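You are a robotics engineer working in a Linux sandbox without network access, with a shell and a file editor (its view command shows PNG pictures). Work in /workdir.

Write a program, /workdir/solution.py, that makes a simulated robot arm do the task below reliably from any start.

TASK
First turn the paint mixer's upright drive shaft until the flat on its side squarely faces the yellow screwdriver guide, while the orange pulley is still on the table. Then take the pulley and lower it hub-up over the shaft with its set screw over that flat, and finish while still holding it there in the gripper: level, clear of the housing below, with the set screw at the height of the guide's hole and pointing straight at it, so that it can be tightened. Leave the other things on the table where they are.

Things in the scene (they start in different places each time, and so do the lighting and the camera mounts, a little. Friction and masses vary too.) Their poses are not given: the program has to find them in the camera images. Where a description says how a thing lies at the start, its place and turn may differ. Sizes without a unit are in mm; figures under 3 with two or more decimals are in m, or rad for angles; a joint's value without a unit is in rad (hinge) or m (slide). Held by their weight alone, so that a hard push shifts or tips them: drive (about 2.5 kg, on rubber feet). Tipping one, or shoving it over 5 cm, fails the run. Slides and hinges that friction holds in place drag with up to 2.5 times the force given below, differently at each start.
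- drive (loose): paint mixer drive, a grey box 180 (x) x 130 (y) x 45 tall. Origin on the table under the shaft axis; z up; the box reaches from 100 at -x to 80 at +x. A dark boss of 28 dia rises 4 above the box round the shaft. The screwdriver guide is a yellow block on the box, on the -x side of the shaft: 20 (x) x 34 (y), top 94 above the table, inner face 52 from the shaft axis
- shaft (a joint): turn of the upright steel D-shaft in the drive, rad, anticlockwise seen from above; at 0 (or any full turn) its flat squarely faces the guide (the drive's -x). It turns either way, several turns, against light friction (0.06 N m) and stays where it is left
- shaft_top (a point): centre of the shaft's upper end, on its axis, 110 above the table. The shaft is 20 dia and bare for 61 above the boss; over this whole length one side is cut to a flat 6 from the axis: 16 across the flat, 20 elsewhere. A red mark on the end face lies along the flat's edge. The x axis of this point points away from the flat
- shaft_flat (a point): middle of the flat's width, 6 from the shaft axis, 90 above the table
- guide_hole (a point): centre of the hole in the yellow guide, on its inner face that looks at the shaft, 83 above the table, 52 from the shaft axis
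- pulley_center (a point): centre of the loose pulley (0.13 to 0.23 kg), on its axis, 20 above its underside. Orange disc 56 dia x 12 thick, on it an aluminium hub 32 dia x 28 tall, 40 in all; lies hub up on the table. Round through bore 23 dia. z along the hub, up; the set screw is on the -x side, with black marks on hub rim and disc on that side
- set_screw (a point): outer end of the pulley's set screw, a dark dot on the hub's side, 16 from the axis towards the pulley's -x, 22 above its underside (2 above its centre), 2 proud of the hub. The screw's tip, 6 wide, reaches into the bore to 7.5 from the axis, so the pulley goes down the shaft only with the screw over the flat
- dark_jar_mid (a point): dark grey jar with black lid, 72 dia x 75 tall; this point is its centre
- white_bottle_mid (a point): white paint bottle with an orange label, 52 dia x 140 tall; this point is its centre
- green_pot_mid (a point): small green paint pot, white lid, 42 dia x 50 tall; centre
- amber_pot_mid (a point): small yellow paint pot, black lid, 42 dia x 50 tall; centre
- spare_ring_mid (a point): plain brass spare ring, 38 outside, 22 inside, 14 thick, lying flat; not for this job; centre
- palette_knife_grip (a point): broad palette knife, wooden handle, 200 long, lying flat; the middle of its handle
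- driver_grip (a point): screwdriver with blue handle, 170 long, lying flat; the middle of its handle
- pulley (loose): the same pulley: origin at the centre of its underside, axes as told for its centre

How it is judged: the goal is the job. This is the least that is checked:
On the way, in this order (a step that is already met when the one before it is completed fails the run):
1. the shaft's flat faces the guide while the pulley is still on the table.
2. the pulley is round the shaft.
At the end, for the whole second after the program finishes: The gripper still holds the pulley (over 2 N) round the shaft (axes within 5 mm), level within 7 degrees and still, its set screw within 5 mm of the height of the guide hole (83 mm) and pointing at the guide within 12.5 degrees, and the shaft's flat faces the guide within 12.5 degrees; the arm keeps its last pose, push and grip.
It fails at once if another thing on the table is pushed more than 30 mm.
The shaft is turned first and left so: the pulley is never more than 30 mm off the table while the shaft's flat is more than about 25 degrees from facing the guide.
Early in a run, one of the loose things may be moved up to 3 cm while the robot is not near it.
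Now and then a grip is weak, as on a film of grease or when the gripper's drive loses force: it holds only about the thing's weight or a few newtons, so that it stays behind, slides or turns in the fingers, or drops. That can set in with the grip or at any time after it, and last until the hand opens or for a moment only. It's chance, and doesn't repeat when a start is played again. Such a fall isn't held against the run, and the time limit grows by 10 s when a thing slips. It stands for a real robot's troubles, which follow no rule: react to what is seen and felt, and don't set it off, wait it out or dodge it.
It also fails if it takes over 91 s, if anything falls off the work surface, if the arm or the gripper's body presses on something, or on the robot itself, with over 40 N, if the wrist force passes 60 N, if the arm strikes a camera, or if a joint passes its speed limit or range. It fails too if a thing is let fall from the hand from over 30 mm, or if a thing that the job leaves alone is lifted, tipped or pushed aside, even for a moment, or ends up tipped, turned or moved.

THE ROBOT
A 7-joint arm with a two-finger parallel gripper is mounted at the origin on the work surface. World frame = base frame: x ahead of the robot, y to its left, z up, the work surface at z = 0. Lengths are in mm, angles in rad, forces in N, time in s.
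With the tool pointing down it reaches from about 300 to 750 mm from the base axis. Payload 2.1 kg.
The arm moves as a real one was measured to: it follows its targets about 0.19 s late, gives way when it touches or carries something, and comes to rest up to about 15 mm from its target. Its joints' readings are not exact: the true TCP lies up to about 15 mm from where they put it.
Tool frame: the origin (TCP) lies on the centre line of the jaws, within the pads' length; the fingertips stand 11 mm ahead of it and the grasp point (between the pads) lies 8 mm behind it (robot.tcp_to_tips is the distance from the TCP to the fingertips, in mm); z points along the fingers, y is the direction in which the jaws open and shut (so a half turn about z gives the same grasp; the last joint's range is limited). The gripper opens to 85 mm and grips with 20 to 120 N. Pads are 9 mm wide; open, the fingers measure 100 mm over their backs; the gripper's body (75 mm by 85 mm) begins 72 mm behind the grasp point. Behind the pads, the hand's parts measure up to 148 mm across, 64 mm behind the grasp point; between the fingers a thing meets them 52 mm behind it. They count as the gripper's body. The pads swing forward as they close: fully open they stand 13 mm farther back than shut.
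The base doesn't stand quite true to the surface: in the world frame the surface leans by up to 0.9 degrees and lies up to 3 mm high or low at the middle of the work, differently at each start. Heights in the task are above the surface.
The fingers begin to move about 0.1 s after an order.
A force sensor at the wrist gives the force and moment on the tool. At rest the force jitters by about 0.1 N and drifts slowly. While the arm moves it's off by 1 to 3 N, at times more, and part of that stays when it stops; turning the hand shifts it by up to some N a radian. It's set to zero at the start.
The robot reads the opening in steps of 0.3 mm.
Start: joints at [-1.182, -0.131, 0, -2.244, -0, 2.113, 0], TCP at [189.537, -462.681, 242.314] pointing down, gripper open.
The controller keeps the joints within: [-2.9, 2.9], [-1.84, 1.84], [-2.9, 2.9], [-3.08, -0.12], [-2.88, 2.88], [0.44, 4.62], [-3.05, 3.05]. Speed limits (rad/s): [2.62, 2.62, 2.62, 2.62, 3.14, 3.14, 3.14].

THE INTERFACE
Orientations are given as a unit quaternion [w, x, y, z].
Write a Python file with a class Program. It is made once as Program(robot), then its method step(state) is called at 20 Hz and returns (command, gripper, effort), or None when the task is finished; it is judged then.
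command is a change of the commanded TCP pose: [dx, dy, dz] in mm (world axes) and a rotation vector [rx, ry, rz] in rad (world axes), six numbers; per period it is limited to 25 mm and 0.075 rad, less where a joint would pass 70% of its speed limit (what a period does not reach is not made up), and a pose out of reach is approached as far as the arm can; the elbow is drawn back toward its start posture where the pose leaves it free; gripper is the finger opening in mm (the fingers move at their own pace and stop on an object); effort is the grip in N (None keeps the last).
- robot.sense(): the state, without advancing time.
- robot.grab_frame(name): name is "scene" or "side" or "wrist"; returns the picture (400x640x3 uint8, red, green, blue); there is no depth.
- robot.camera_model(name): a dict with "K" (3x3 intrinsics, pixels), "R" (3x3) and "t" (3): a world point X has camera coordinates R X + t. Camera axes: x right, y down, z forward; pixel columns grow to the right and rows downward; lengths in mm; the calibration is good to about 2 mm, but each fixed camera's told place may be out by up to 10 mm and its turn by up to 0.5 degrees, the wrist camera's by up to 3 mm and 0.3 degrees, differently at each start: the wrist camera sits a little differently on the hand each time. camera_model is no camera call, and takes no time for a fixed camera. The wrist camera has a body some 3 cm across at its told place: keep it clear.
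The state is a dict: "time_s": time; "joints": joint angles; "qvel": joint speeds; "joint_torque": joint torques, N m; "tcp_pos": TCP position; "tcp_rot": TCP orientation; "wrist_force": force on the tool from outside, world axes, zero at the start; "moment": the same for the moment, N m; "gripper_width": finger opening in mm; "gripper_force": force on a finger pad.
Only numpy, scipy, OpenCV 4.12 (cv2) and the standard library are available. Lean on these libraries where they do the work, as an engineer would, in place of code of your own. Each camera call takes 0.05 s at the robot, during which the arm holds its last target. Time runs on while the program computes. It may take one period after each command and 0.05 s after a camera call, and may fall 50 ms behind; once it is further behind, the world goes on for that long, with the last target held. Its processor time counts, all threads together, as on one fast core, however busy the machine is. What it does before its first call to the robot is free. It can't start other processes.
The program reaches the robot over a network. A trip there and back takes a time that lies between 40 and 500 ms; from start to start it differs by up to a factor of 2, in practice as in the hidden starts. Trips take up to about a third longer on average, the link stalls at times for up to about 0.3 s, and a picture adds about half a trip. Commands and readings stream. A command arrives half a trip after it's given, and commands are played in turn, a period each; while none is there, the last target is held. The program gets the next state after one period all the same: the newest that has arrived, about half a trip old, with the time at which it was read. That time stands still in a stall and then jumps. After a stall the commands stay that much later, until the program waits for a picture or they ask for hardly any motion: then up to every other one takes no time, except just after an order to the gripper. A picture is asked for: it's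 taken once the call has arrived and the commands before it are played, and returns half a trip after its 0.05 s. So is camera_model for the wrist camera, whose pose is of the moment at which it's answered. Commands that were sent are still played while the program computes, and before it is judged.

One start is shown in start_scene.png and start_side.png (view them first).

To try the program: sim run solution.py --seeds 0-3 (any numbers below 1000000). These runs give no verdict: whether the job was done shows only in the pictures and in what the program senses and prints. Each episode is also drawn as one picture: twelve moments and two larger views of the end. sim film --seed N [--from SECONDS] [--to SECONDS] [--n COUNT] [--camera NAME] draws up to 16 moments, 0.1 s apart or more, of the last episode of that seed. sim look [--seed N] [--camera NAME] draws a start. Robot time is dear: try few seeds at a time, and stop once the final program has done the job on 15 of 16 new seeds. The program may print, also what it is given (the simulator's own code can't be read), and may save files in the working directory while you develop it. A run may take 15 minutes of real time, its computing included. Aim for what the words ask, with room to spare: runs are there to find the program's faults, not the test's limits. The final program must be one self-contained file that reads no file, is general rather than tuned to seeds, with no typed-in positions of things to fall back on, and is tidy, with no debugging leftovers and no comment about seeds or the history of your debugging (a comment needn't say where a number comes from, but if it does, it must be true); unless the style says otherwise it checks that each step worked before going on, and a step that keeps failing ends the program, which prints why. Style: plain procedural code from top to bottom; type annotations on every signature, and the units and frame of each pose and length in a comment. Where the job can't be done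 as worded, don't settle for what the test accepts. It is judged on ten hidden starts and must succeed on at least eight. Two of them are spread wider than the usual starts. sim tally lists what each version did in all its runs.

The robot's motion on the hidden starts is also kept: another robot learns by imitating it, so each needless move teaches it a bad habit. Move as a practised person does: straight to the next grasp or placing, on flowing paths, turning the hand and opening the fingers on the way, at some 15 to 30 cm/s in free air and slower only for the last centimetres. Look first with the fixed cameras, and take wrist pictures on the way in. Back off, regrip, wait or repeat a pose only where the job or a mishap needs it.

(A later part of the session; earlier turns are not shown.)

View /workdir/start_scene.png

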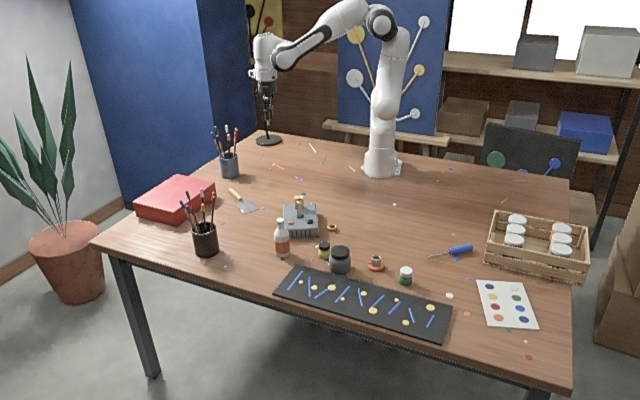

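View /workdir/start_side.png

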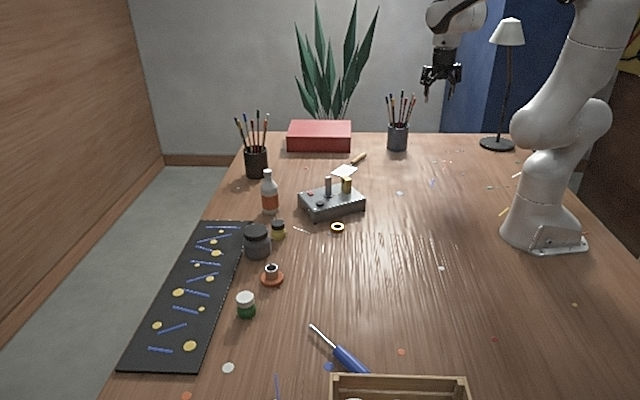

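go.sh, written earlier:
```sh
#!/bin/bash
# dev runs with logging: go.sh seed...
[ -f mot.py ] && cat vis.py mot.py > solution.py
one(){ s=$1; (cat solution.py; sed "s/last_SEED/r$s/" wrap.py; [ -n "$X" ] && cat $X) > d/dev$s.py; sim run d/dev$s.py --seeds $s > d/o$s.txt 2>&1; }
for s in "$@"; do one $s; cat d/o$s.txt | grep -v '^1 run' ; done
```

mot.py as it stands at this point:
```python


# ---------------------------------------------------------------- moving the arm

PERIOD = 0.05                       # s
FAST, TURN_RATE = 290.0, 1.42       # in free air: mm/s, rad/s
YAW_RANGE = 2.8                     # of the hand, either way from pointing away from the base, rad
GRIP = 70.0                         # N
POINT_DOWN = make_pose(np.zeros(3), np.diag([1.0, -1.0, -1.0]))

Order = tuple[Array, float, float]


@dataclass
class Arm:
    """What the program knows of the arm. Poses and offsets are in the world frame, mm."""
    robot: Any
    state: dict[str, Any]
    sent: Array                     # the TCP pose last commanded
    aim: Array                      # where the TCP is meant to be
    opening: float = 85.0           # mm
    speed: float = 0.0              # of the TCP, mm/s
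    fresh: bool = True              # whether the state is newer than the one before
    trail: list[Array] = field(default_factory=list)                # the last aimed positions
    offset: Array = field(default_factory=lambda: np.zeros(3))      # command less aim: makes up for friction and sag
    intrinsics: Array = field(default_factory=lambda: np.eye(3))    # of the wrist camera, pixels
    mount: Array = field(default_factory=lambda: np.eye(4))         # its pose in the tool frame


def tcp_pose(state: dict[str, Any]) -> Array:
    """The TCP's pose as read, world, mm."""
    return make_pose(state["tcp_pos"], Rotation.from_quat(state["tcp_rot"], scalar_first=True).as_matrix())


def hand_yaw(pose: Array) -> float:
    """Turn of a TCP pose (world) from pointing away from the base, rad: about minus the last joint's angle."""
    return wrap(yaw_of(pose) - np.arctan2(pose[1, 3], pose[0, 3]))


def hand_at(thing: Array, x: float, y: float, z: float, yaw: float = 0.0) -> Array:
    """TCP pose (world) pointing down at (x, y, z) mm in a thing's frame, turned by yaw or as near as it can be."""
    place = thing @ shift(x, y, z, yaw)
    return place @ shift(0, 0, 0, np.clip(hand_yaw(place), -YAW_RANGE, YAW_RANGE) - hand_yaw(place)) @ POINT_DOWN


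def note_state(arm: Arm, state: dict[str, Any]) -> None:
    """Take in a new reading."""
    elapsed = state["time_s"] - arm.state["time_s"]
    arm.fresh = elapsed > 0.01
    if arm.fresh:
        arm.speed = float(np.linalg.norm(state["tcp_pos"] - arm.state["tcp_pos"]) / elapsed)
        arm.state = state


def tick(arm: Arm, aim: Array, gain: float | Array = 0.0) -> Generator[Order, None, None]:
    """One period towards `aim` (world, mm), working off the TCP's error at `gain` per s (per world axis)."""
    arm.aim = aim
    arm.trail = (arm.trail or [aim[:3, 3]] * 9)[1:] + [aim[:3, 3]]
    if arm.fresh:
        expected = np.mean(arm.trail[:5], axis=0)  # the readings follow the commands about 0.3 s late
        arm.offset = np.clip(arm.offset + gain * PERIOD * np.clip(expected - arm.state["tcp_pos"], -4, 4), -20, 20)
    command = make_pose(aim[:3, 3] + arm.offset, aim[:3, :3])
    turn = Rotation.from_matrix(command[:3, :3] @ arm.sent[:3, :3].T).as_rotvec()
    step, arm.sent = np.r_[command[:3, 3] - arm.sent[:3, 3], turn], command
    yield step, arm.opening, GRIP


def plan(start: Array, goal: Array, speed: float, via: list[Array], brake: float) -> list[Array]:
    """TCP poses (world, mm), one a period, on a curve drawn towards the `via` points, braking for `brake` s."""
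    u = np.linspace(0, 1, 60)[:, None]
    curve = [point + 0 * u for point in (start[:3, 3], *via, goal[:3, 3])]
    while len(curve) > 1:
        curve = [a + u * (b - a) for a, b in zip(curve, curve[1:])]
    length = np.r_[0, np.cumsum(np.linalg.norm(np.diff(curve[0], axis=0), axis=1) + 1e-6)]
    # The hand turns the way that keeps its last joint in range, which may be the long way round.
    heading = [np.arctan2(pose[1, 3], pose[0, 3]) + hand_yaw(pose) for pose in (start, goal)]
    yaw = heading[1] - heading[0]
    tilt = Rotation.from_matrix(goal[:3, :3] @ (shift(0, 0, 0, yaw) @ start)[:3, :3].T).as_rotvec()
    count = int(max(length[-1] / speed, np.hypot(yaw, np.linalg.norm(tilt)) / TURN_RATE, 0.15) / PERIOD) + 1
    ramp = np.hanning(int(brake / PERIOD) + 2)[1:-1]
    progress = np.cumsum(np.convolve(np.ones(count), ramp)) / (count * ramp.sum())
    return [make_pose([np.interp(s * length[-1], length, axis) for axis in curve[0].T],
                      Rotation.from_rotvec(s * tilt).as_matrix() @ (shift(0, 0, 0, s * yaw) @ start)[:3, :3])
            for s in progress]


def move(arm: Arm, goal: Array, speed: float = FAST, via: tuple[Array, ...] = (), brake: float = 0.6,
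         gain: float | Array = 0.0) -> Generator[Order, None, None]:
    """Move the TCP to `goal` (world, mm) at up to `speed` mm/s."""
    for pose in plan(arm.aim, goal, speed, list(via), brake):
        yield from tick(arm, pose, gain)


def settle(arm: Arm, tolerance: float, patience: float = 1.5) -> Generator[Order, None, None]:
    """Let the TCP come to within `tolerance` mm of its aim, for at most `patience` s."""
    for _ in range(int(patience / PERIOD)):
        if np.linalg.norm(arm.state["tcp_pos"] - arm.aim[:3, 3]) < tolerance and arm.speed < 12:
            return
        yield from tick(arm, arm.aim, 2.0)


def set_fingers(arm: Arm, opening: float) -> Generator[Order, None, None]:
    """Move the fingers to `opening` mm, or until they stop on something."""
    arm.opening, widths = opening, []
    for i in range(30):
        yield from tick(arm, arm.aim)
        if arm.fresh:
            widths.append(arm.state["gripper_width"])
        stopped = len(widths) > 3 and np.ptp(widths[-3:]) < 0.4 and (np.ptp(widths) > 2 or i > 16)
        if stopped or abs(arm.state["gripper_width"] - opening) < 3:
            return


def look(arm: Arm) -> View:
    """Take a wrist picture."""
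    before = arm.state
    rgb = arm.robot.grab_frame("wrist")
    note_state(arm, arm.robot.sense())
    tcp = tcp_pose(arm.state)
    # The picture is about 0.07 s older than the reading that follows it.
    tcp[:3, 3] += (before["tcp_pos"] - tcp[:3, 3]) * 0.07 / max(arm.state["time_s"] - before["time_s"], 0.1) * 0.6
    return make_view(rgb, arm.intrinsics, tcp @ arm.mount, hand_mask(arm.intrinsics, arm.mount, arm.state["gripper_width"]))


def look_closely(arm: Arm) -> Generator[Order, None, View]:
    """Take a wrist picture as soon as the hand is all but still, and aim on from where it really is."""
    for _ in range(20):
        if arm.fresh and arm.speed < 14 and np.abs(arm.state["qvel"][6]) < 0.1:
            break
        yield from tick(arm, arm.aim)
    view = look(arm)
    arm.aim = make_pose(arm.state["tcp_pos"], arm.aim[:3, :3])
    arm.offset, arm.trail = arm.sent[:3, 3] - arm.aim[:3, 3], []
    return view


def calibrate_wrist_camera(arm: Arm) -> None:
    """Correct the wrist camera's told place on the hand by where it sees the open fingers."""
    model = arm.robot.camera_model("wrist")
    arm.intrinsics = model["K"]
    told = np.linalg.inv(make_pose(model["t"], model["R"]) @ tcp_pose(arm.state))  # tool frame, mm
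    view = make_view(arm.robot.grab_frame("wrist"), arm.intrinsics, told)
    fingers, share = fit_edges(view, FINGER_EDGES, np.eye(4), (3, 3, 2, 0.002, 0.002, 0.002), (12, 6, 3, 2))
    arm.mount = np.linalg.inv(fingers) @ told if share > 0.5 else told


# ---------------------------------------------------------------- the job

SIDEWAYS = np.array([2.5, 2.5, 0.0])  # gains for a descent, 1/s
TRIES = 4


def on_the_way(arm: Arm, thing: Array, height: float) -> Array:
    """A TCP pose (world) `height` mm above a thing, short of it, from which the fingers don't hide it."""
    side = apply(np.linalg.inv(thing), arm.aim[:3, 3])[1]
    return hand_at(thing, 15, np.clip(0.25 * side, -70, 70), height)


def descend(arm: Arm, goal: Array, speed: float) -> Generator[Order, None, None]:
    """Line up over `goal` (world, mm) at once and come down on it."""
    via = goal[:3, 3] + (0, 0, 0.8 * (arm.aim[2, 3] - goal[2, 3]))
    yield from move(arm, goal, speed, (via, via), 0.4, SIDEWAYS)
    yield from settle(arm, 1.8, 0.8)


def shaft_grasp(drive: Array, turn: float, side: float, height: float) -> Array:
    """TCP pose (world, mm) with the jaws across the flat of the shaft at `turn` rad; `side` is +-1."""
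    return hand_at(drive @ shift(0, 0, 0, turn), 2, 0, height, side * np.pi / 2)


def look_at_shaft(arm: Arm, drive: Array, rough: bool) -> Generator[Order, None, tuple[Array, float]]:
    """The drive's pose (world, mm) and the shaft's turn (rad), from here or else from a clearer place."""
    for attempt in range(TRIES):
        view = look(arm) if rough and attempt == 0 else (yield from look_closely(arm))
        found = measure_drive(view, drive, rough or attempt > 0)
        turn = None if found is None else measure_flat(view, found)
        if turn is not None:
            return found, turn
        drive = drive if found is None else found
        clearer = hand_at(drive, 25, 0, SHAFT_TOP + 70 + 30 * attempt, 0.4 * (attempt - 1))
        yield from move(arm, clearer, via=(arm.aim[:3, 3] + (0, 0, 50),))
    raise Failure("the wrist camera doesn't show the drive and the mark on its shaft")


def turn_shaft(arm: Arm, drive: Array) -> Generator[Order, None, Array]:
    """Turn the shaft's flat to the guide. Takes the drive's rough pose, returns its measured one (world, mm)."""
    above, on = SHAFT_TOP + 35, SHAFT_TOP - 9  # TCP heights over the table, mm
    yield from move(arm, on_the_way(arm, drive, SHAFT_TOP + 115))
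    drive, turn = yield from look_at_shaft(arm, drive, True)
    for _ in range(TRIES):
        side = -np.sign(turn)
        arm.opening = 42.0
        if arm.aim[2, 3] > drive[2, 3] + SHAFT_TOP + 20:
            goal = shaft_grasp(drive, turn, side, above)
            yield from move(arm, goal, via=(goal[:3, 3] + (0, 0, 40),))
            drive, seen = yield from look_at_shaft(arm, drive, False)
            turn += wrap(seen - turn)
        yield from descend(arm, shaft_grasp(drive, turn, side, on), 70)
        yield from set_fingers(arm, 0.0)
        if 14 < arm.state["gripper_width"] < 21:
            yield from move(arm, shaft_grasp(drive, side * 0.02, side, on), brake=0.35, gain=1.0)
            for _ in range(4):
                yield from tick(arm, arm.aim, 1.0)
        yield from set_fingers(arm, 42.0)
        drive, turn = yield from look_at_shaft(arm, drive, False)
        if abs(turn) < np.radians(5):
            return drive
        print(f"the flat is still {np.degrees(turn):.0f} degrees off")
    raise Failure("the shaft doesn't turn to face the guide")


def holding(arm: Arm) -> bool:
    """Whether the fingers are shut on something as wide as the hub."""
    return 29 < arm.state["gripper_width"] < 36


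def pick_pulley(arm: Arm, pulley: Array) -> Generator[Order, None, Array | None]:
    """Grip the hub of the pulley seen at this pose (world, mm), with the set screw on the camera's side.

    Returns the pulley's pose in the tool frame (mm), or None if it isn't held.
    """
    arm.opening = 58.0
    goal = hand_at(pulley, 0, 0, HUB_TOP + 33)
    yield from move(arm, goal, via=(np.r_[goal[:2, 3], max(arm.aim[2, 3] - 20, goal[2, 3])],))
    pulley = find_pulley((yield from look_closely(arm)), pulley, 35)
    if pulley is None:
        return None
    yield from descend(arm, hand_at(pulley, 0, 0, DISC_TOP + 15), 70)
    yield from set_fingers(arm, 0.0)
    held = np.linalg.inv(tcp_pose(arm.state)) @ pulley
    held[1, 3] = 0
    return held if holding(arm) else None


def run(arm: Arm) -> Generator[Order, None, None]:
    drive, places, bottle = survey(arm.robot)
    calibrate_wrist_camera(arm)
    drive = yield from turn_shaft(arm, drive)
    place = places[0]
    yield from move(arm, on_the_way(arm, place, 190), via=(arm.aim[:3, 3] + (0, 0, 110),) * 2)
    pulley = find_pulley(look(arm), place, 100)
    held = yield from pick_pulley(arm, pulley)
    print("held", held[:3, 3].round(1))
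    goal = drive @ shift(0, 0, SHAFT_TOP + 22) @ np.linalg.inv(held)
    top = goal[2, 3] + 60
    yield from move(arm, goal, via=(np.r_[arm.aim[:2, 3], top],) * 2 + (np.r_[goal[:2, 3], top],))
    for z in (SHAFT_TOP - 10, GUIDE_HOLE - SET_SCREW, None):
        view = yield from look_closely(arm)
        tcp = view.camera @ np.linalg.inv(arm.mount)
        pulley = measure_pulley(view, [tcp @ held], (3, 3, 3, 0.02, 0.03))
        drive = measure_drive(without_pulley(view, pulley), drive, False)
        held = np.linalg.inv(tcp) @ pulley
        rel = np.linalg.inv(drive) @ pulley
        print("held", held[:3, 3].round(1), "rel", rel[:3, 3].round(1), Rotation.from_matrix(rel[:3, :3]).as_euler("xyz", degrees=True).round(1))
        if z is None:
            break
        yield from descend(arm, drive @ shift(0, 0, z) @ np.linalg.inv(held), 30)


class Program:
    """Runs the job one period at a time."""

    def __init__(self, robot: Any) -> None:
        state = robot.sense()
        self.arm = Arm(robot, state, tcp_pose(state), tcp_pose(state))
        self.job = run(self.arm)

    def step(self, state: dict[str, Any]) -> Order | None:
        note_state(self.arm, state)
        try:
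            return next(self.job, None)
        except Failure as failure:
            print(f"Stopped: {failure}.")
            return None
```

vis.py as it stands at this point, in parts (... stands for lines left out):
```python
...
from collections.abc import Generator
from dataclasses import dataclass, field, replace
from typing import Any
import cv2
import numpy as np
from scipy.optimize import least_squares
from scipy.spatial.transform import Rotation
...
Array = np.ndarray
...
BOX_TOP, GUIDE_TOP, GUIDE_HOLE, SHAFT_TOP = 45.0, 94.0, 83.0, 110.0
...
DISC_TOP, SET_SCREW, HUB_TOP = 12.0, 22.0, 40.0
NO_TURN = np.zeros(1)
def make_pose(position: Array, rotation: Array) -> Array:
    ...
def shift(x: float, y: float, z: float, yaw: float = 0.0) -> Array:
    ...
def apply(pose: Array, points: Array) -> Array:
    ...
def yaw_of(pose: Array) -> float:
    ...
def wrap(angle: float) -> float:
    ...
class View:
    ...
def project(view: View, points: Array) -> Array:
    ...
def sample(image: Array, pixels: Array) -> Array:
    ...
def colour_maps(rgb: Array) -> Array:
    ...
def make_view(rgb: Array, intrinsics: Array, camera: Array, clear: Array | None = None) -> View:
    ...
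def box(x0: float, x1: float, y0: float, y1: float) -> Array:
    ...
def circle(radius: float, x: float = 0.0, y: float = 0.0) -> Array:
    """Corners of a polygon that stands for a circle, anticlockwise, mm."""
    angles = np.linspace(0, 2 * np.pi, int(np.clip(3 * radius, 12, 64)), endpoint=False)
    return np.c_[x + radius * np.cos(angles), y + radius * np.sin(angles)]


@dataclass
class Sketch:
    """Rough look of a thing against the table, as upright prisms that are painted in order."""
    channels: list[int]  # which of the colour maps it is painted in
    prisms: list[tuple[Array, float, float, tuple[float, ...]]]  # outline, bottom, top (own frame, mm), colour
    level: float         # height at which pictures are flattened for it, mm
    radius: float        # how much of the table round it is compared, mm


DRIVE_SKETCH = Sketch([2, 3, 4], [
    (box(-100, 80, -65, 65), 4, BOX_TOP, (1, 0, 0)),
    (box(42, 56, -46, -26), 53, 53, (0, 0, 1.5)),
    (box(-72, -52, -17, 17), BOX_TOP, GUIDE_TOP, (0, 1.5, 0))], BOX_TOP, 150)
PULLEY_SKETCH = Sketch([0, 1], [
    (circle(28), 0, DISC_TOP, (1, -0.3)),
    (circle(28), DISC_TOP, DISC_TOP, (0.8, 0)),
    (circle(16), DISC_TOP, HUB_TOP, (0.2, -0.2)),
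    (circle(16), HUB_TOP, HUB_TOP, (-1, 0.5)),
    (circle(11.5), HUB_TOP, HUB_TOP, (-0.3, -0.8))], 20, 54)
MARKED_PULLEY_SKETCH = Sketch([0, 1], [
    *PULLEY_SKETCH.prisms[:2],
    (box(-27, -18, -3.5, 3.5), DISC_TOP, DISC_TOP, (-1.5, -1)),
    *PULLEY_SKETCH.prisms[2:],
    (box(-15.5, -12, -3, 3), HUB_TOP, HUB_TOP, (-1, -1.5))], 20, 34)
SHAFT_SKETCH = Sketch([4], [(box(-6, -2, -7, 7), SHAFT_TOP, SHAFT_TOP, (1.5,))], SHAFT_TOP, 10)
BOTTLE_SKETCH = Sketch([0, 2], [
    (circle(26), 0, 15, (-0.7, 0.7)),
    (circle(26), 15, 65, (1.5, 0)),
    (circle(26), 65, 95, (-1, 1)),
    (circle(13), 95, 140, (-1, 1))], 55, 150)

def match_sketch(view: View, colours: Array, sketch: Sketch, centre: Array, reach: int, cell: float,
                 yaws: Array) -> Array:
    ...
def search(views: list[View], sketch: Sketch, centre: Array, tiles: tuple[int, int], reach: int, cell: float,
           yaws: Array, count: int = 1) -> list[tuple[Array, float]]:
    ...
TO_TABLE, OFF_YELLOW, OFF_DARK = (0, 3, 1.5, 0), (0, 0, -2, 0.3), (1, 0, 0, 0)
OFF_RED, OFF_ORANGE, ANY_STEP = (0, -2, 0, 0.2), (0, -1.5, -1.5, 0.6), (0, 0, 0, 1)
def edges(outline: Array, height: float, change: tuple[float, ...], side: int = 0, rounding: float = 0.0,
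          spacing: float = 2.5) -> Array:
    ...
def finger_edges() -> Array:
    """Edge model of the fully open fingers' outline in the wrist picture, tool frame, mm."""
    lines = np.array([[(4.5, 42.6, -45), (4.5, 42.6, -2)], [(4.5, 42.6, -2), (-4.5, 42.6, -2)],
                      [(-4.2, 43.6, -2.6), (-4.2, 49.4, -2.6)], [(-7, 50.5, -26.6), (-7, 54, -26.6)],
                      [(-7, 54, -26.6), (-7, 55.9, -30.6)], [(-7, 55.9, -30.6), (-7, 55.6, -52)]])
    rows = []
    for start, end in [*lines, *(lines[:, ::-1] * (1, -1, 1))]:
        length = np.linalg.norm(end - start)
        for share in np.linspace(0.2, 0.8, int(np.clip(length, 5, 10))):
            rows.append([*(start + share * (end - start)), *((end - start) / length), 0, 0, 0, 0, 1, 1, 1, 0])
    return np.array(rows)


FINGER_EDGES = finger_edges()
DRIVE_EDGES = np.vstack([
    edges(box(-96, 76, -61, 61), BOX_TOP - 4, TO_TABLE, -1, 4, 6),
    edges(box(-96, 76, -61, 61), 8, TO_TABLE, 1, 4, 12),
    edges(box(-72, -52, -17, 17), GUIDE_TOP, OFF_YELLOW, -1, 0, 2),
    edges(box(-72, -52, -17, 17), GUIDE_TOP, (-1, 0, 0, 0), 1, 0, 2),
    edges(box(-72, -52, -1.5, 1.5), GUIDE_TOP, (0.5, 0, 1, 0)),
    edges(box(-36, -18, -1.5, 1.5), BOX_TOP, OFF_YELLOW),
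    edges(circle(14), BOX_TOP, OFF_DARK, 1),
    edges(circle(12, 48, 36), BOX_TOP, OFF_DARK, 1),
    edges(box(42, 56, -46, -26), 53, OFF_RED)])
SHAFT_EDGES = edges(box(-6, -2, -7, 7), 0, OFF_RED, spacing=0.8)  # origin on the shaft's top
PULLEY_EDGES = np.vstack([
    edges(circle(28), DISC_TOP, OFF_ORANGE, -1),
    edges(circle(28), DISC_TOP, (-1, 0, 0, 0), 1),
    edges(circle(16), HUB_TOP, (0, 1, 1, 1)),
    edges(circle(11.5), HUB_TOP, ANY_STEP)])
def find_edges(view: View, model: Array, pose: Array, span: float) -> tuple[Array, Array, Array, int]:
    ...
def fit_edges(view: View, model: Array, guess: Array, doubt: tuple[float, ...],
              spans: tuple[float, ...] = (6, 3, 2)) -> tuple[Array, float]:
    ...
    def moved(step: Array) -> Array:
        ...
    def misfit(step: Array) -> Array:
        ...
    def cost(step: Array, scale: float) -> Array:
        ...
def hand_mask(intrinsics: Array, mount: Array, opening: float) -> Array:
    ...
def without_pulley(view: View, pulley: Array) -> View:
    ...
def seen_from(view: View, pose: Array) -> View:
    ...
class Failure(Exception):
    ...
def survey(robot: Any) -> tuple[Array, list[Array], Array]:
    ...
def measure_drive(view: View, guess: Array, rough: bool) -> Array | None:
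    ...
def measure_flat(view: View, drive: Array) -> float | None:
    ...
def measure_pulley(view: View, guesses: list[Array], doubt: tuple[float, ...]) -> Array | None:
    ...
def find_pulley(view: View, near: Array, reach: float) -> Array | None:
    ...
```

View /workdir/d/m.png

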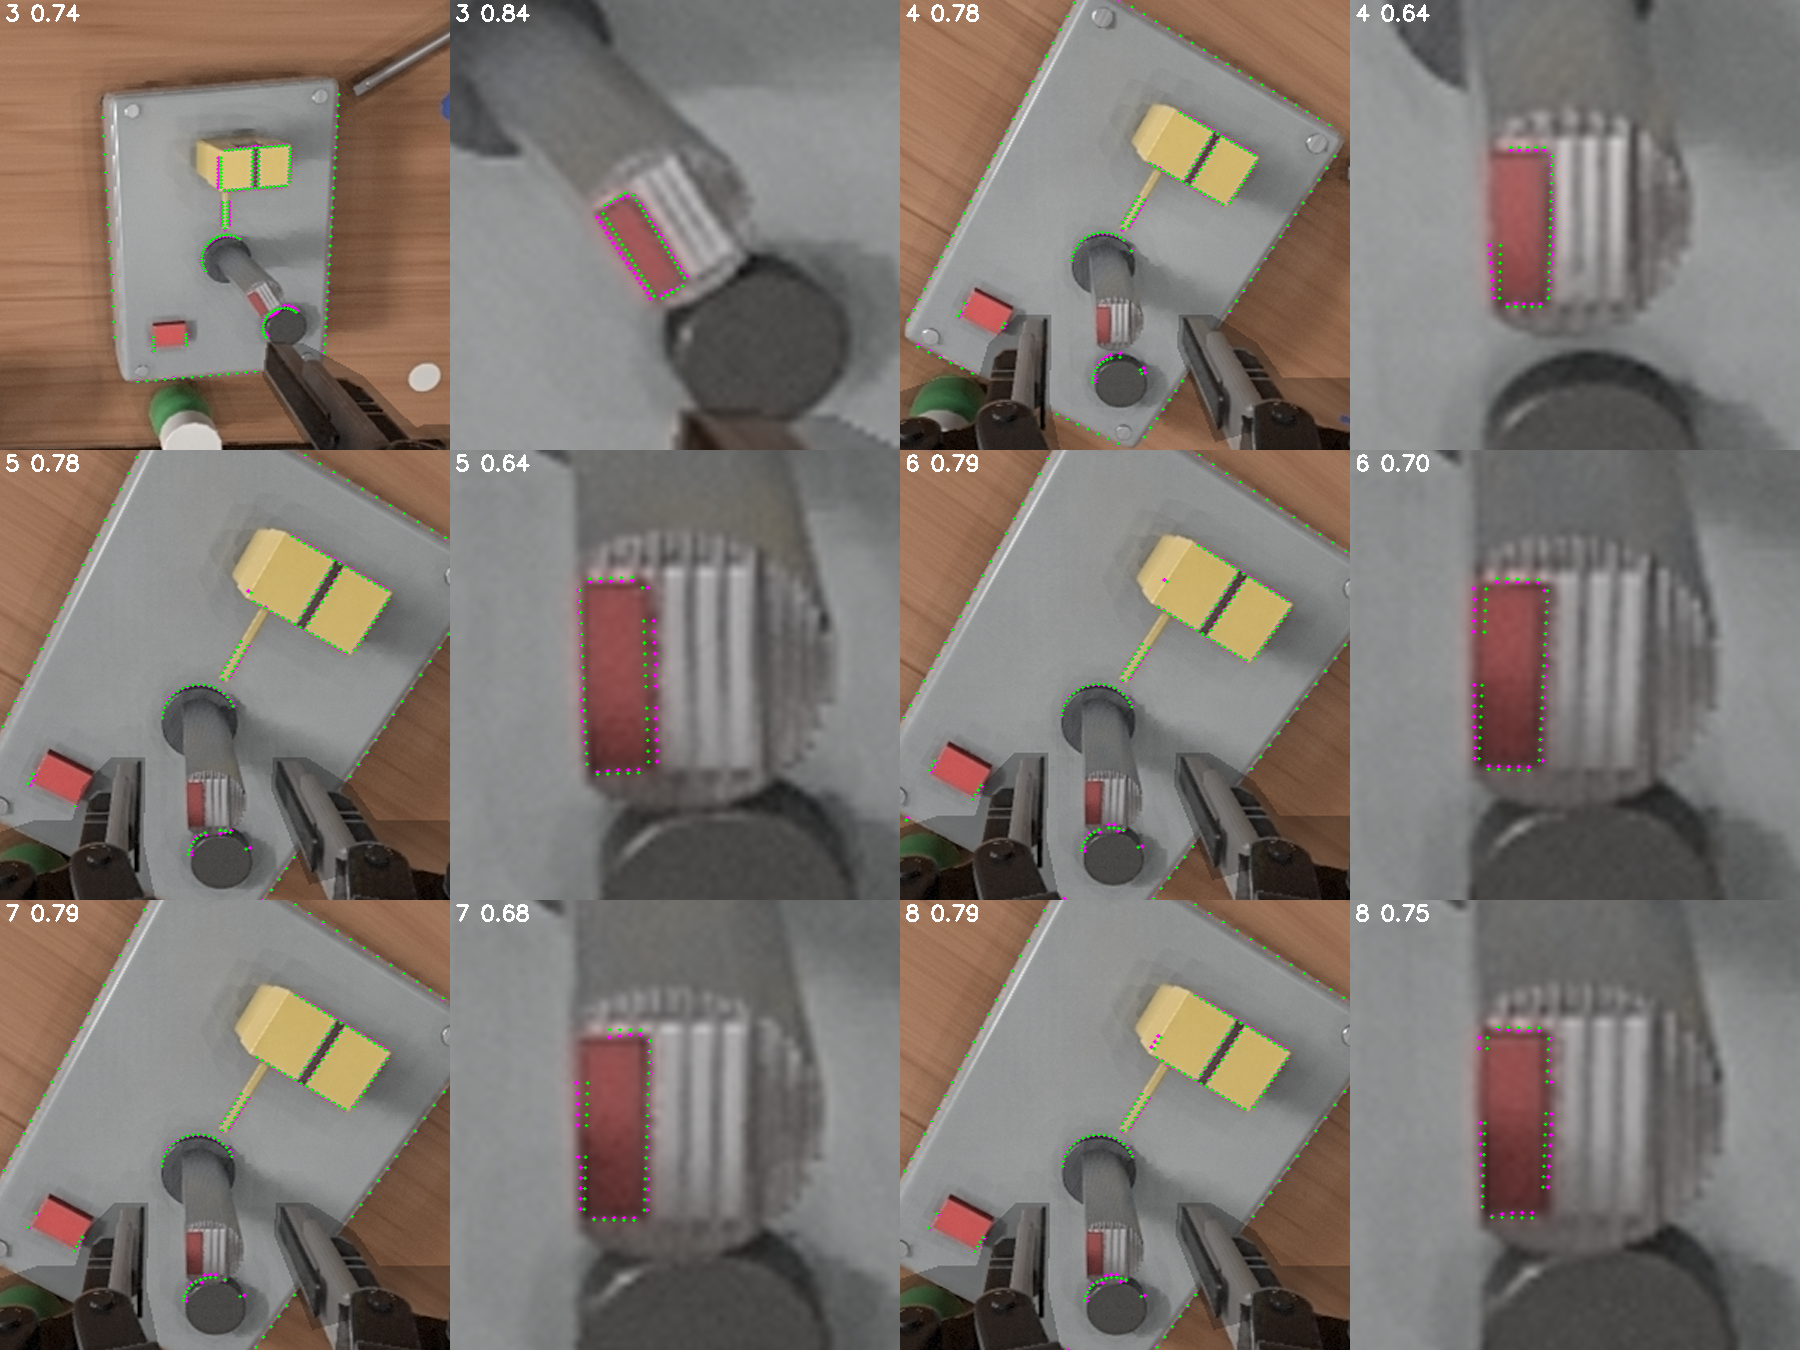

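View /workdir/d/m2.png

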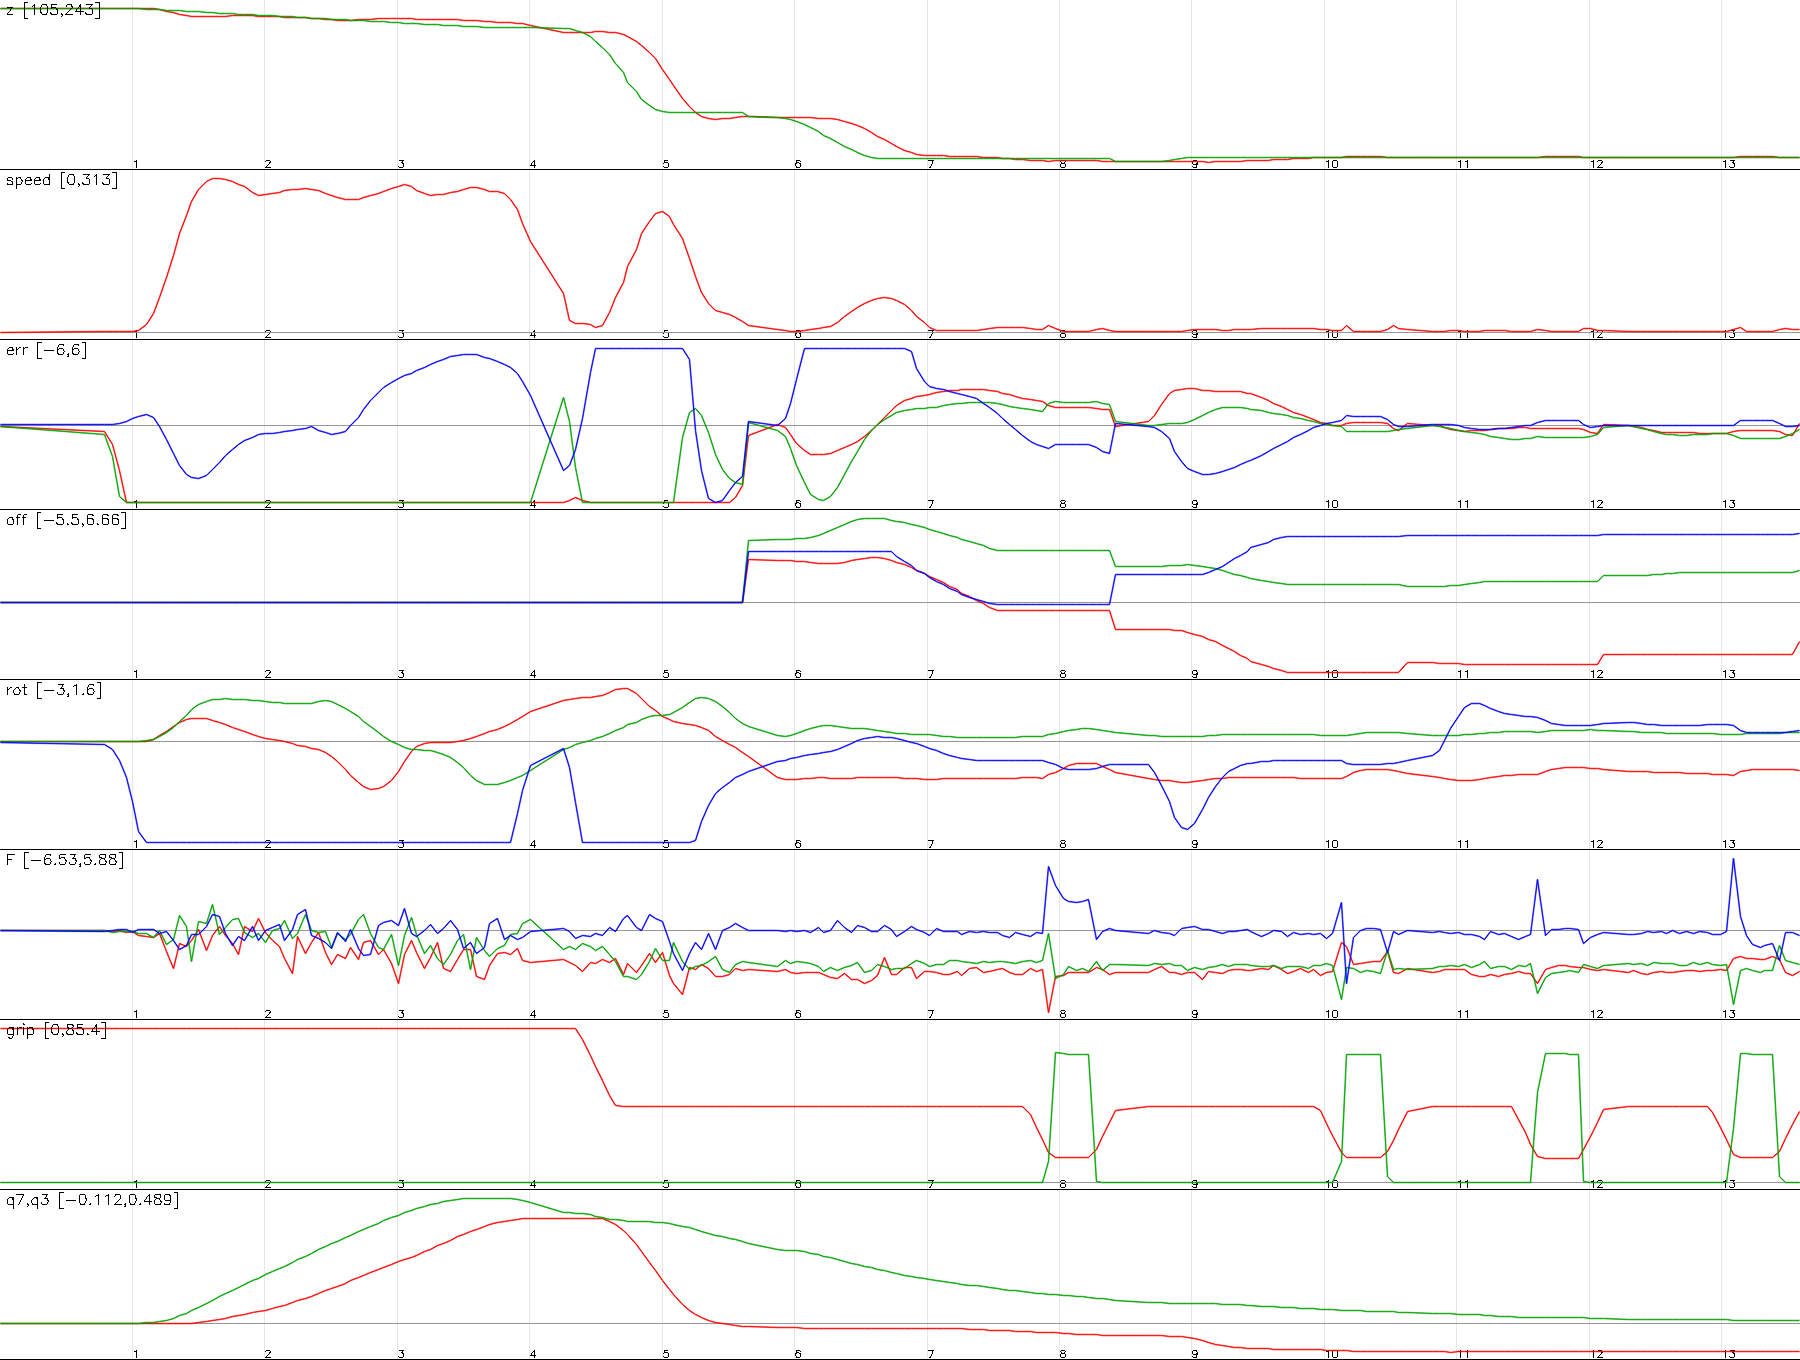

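```bash
cd /workdir; sed -i 's/if 14 < arm.state\["gripper_width"\] < 21/if 11 < arm.state["gripper_width"] < 21/; s/return 29 < arm.state\["gripper_width"\] < 36/return 26 < arm.state["gripper_width"] < 35/; s/SIDEWAYS = np.array(\[2.5, 2.5/SIDEWAYS = np.array([1.5, 1.5/; s/\* 9)\[1:\]/* 11)[1:]/' mot.py; sed -i 's/box(-6, -2, -7, 7)/box(-6, -1, -7, 7)/' vis.py; ./go.sh 0; python3 an.py 0
```

View /workdir/d/m.png

View /workdir/d/m2.png

```text
seed 0: ran (23.97 s, 0.54 s of it while the program computed)
  peaks (forces smoothed over 0.04 s; joint_speed as a share of its limit): {'wrist_N': 7.26, 'joint_speed': 0.41}
  printed:
    held [-0.1  0.  30.7]
    Traceback (most recent call last):
      File "/workdir/d/dev0.py", line 677, in step
        try:o=super().step(st)
              ~~~~~~~~~~~~^^^^
      File "/workdir/d/dev0.py", line 656, in step
        return next(self.job, None)
      File "/workdir/d/dev0.py", line 636, in run
        drive = measure_drive(without_pulley(view, pulley), drive, False)
                              ~~~~~~~~~~~~~~^^^^^^^^^^^^^^
      File "/workdir/d/dev0.py", line 312, in without_pulley
        pixels = cv2.convexHull(np.int32(project(view, apply(pulley, hull))))
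                                                       ~~~~~^^^^^^^^^^^^^^
      File "/workdir/d/dev0.py", line 44, in apply
        return points @ pose[:3, :3].T + pose[:3, 3]
                        ~~~~^^^^^^^^
    TypeError: 'NoneType' object is not subscriptable
seed 0 drawn, picture: /workdir/pics/film_16_0.png
2 0.0 FINGER_EDGES [ 0.37 -1.27 -3.81 -0.   -0.01 -0.04] 0.82 
3 4.08 DRIVE_EDGES [632.82 284.54   3.99  -1.09  -1.08   4.28] 0.74 [630.59 286.47 113.95]
3 4.08 SHAFT_EDGES [  1.22  -0.02 109.8    0.    -0.   120.61] 1.0 
4 5.77 DRIVE_EDGES [632.92 285.75   7.06  -1.34  -1.83   4.17] 0.8 [629.22 288.07 116.97]
4 5.77 SHAFT_EDGES [  1.09  -0.36 109.94   0.     0.   121.13] 1.0 
5 10.82 DRIVE_EDGES [629.72 286.29   7.84   0.12  -1.38   4.47] 0.78 [627.09 285.84 117.81]
5 10.82 SHAFT_EDGES [  0.83  -0.19 109.98   0.     0.     3.16] 0.96 
6 13.33 PULLEY_EDGES [ 606.22 -277.23   -1.66   -0.29    0.03   -0.  ] 0.85 
7 16.02 PULLEY_EDGES [ 598.21 -274.72   -1.24    0.63   -0.02 -112.5 ] 0.59 
8 22.65 PULLEY_EDGES [623.05 277.67 135.05  -0.92  -3.52   3.93] 0.52
```

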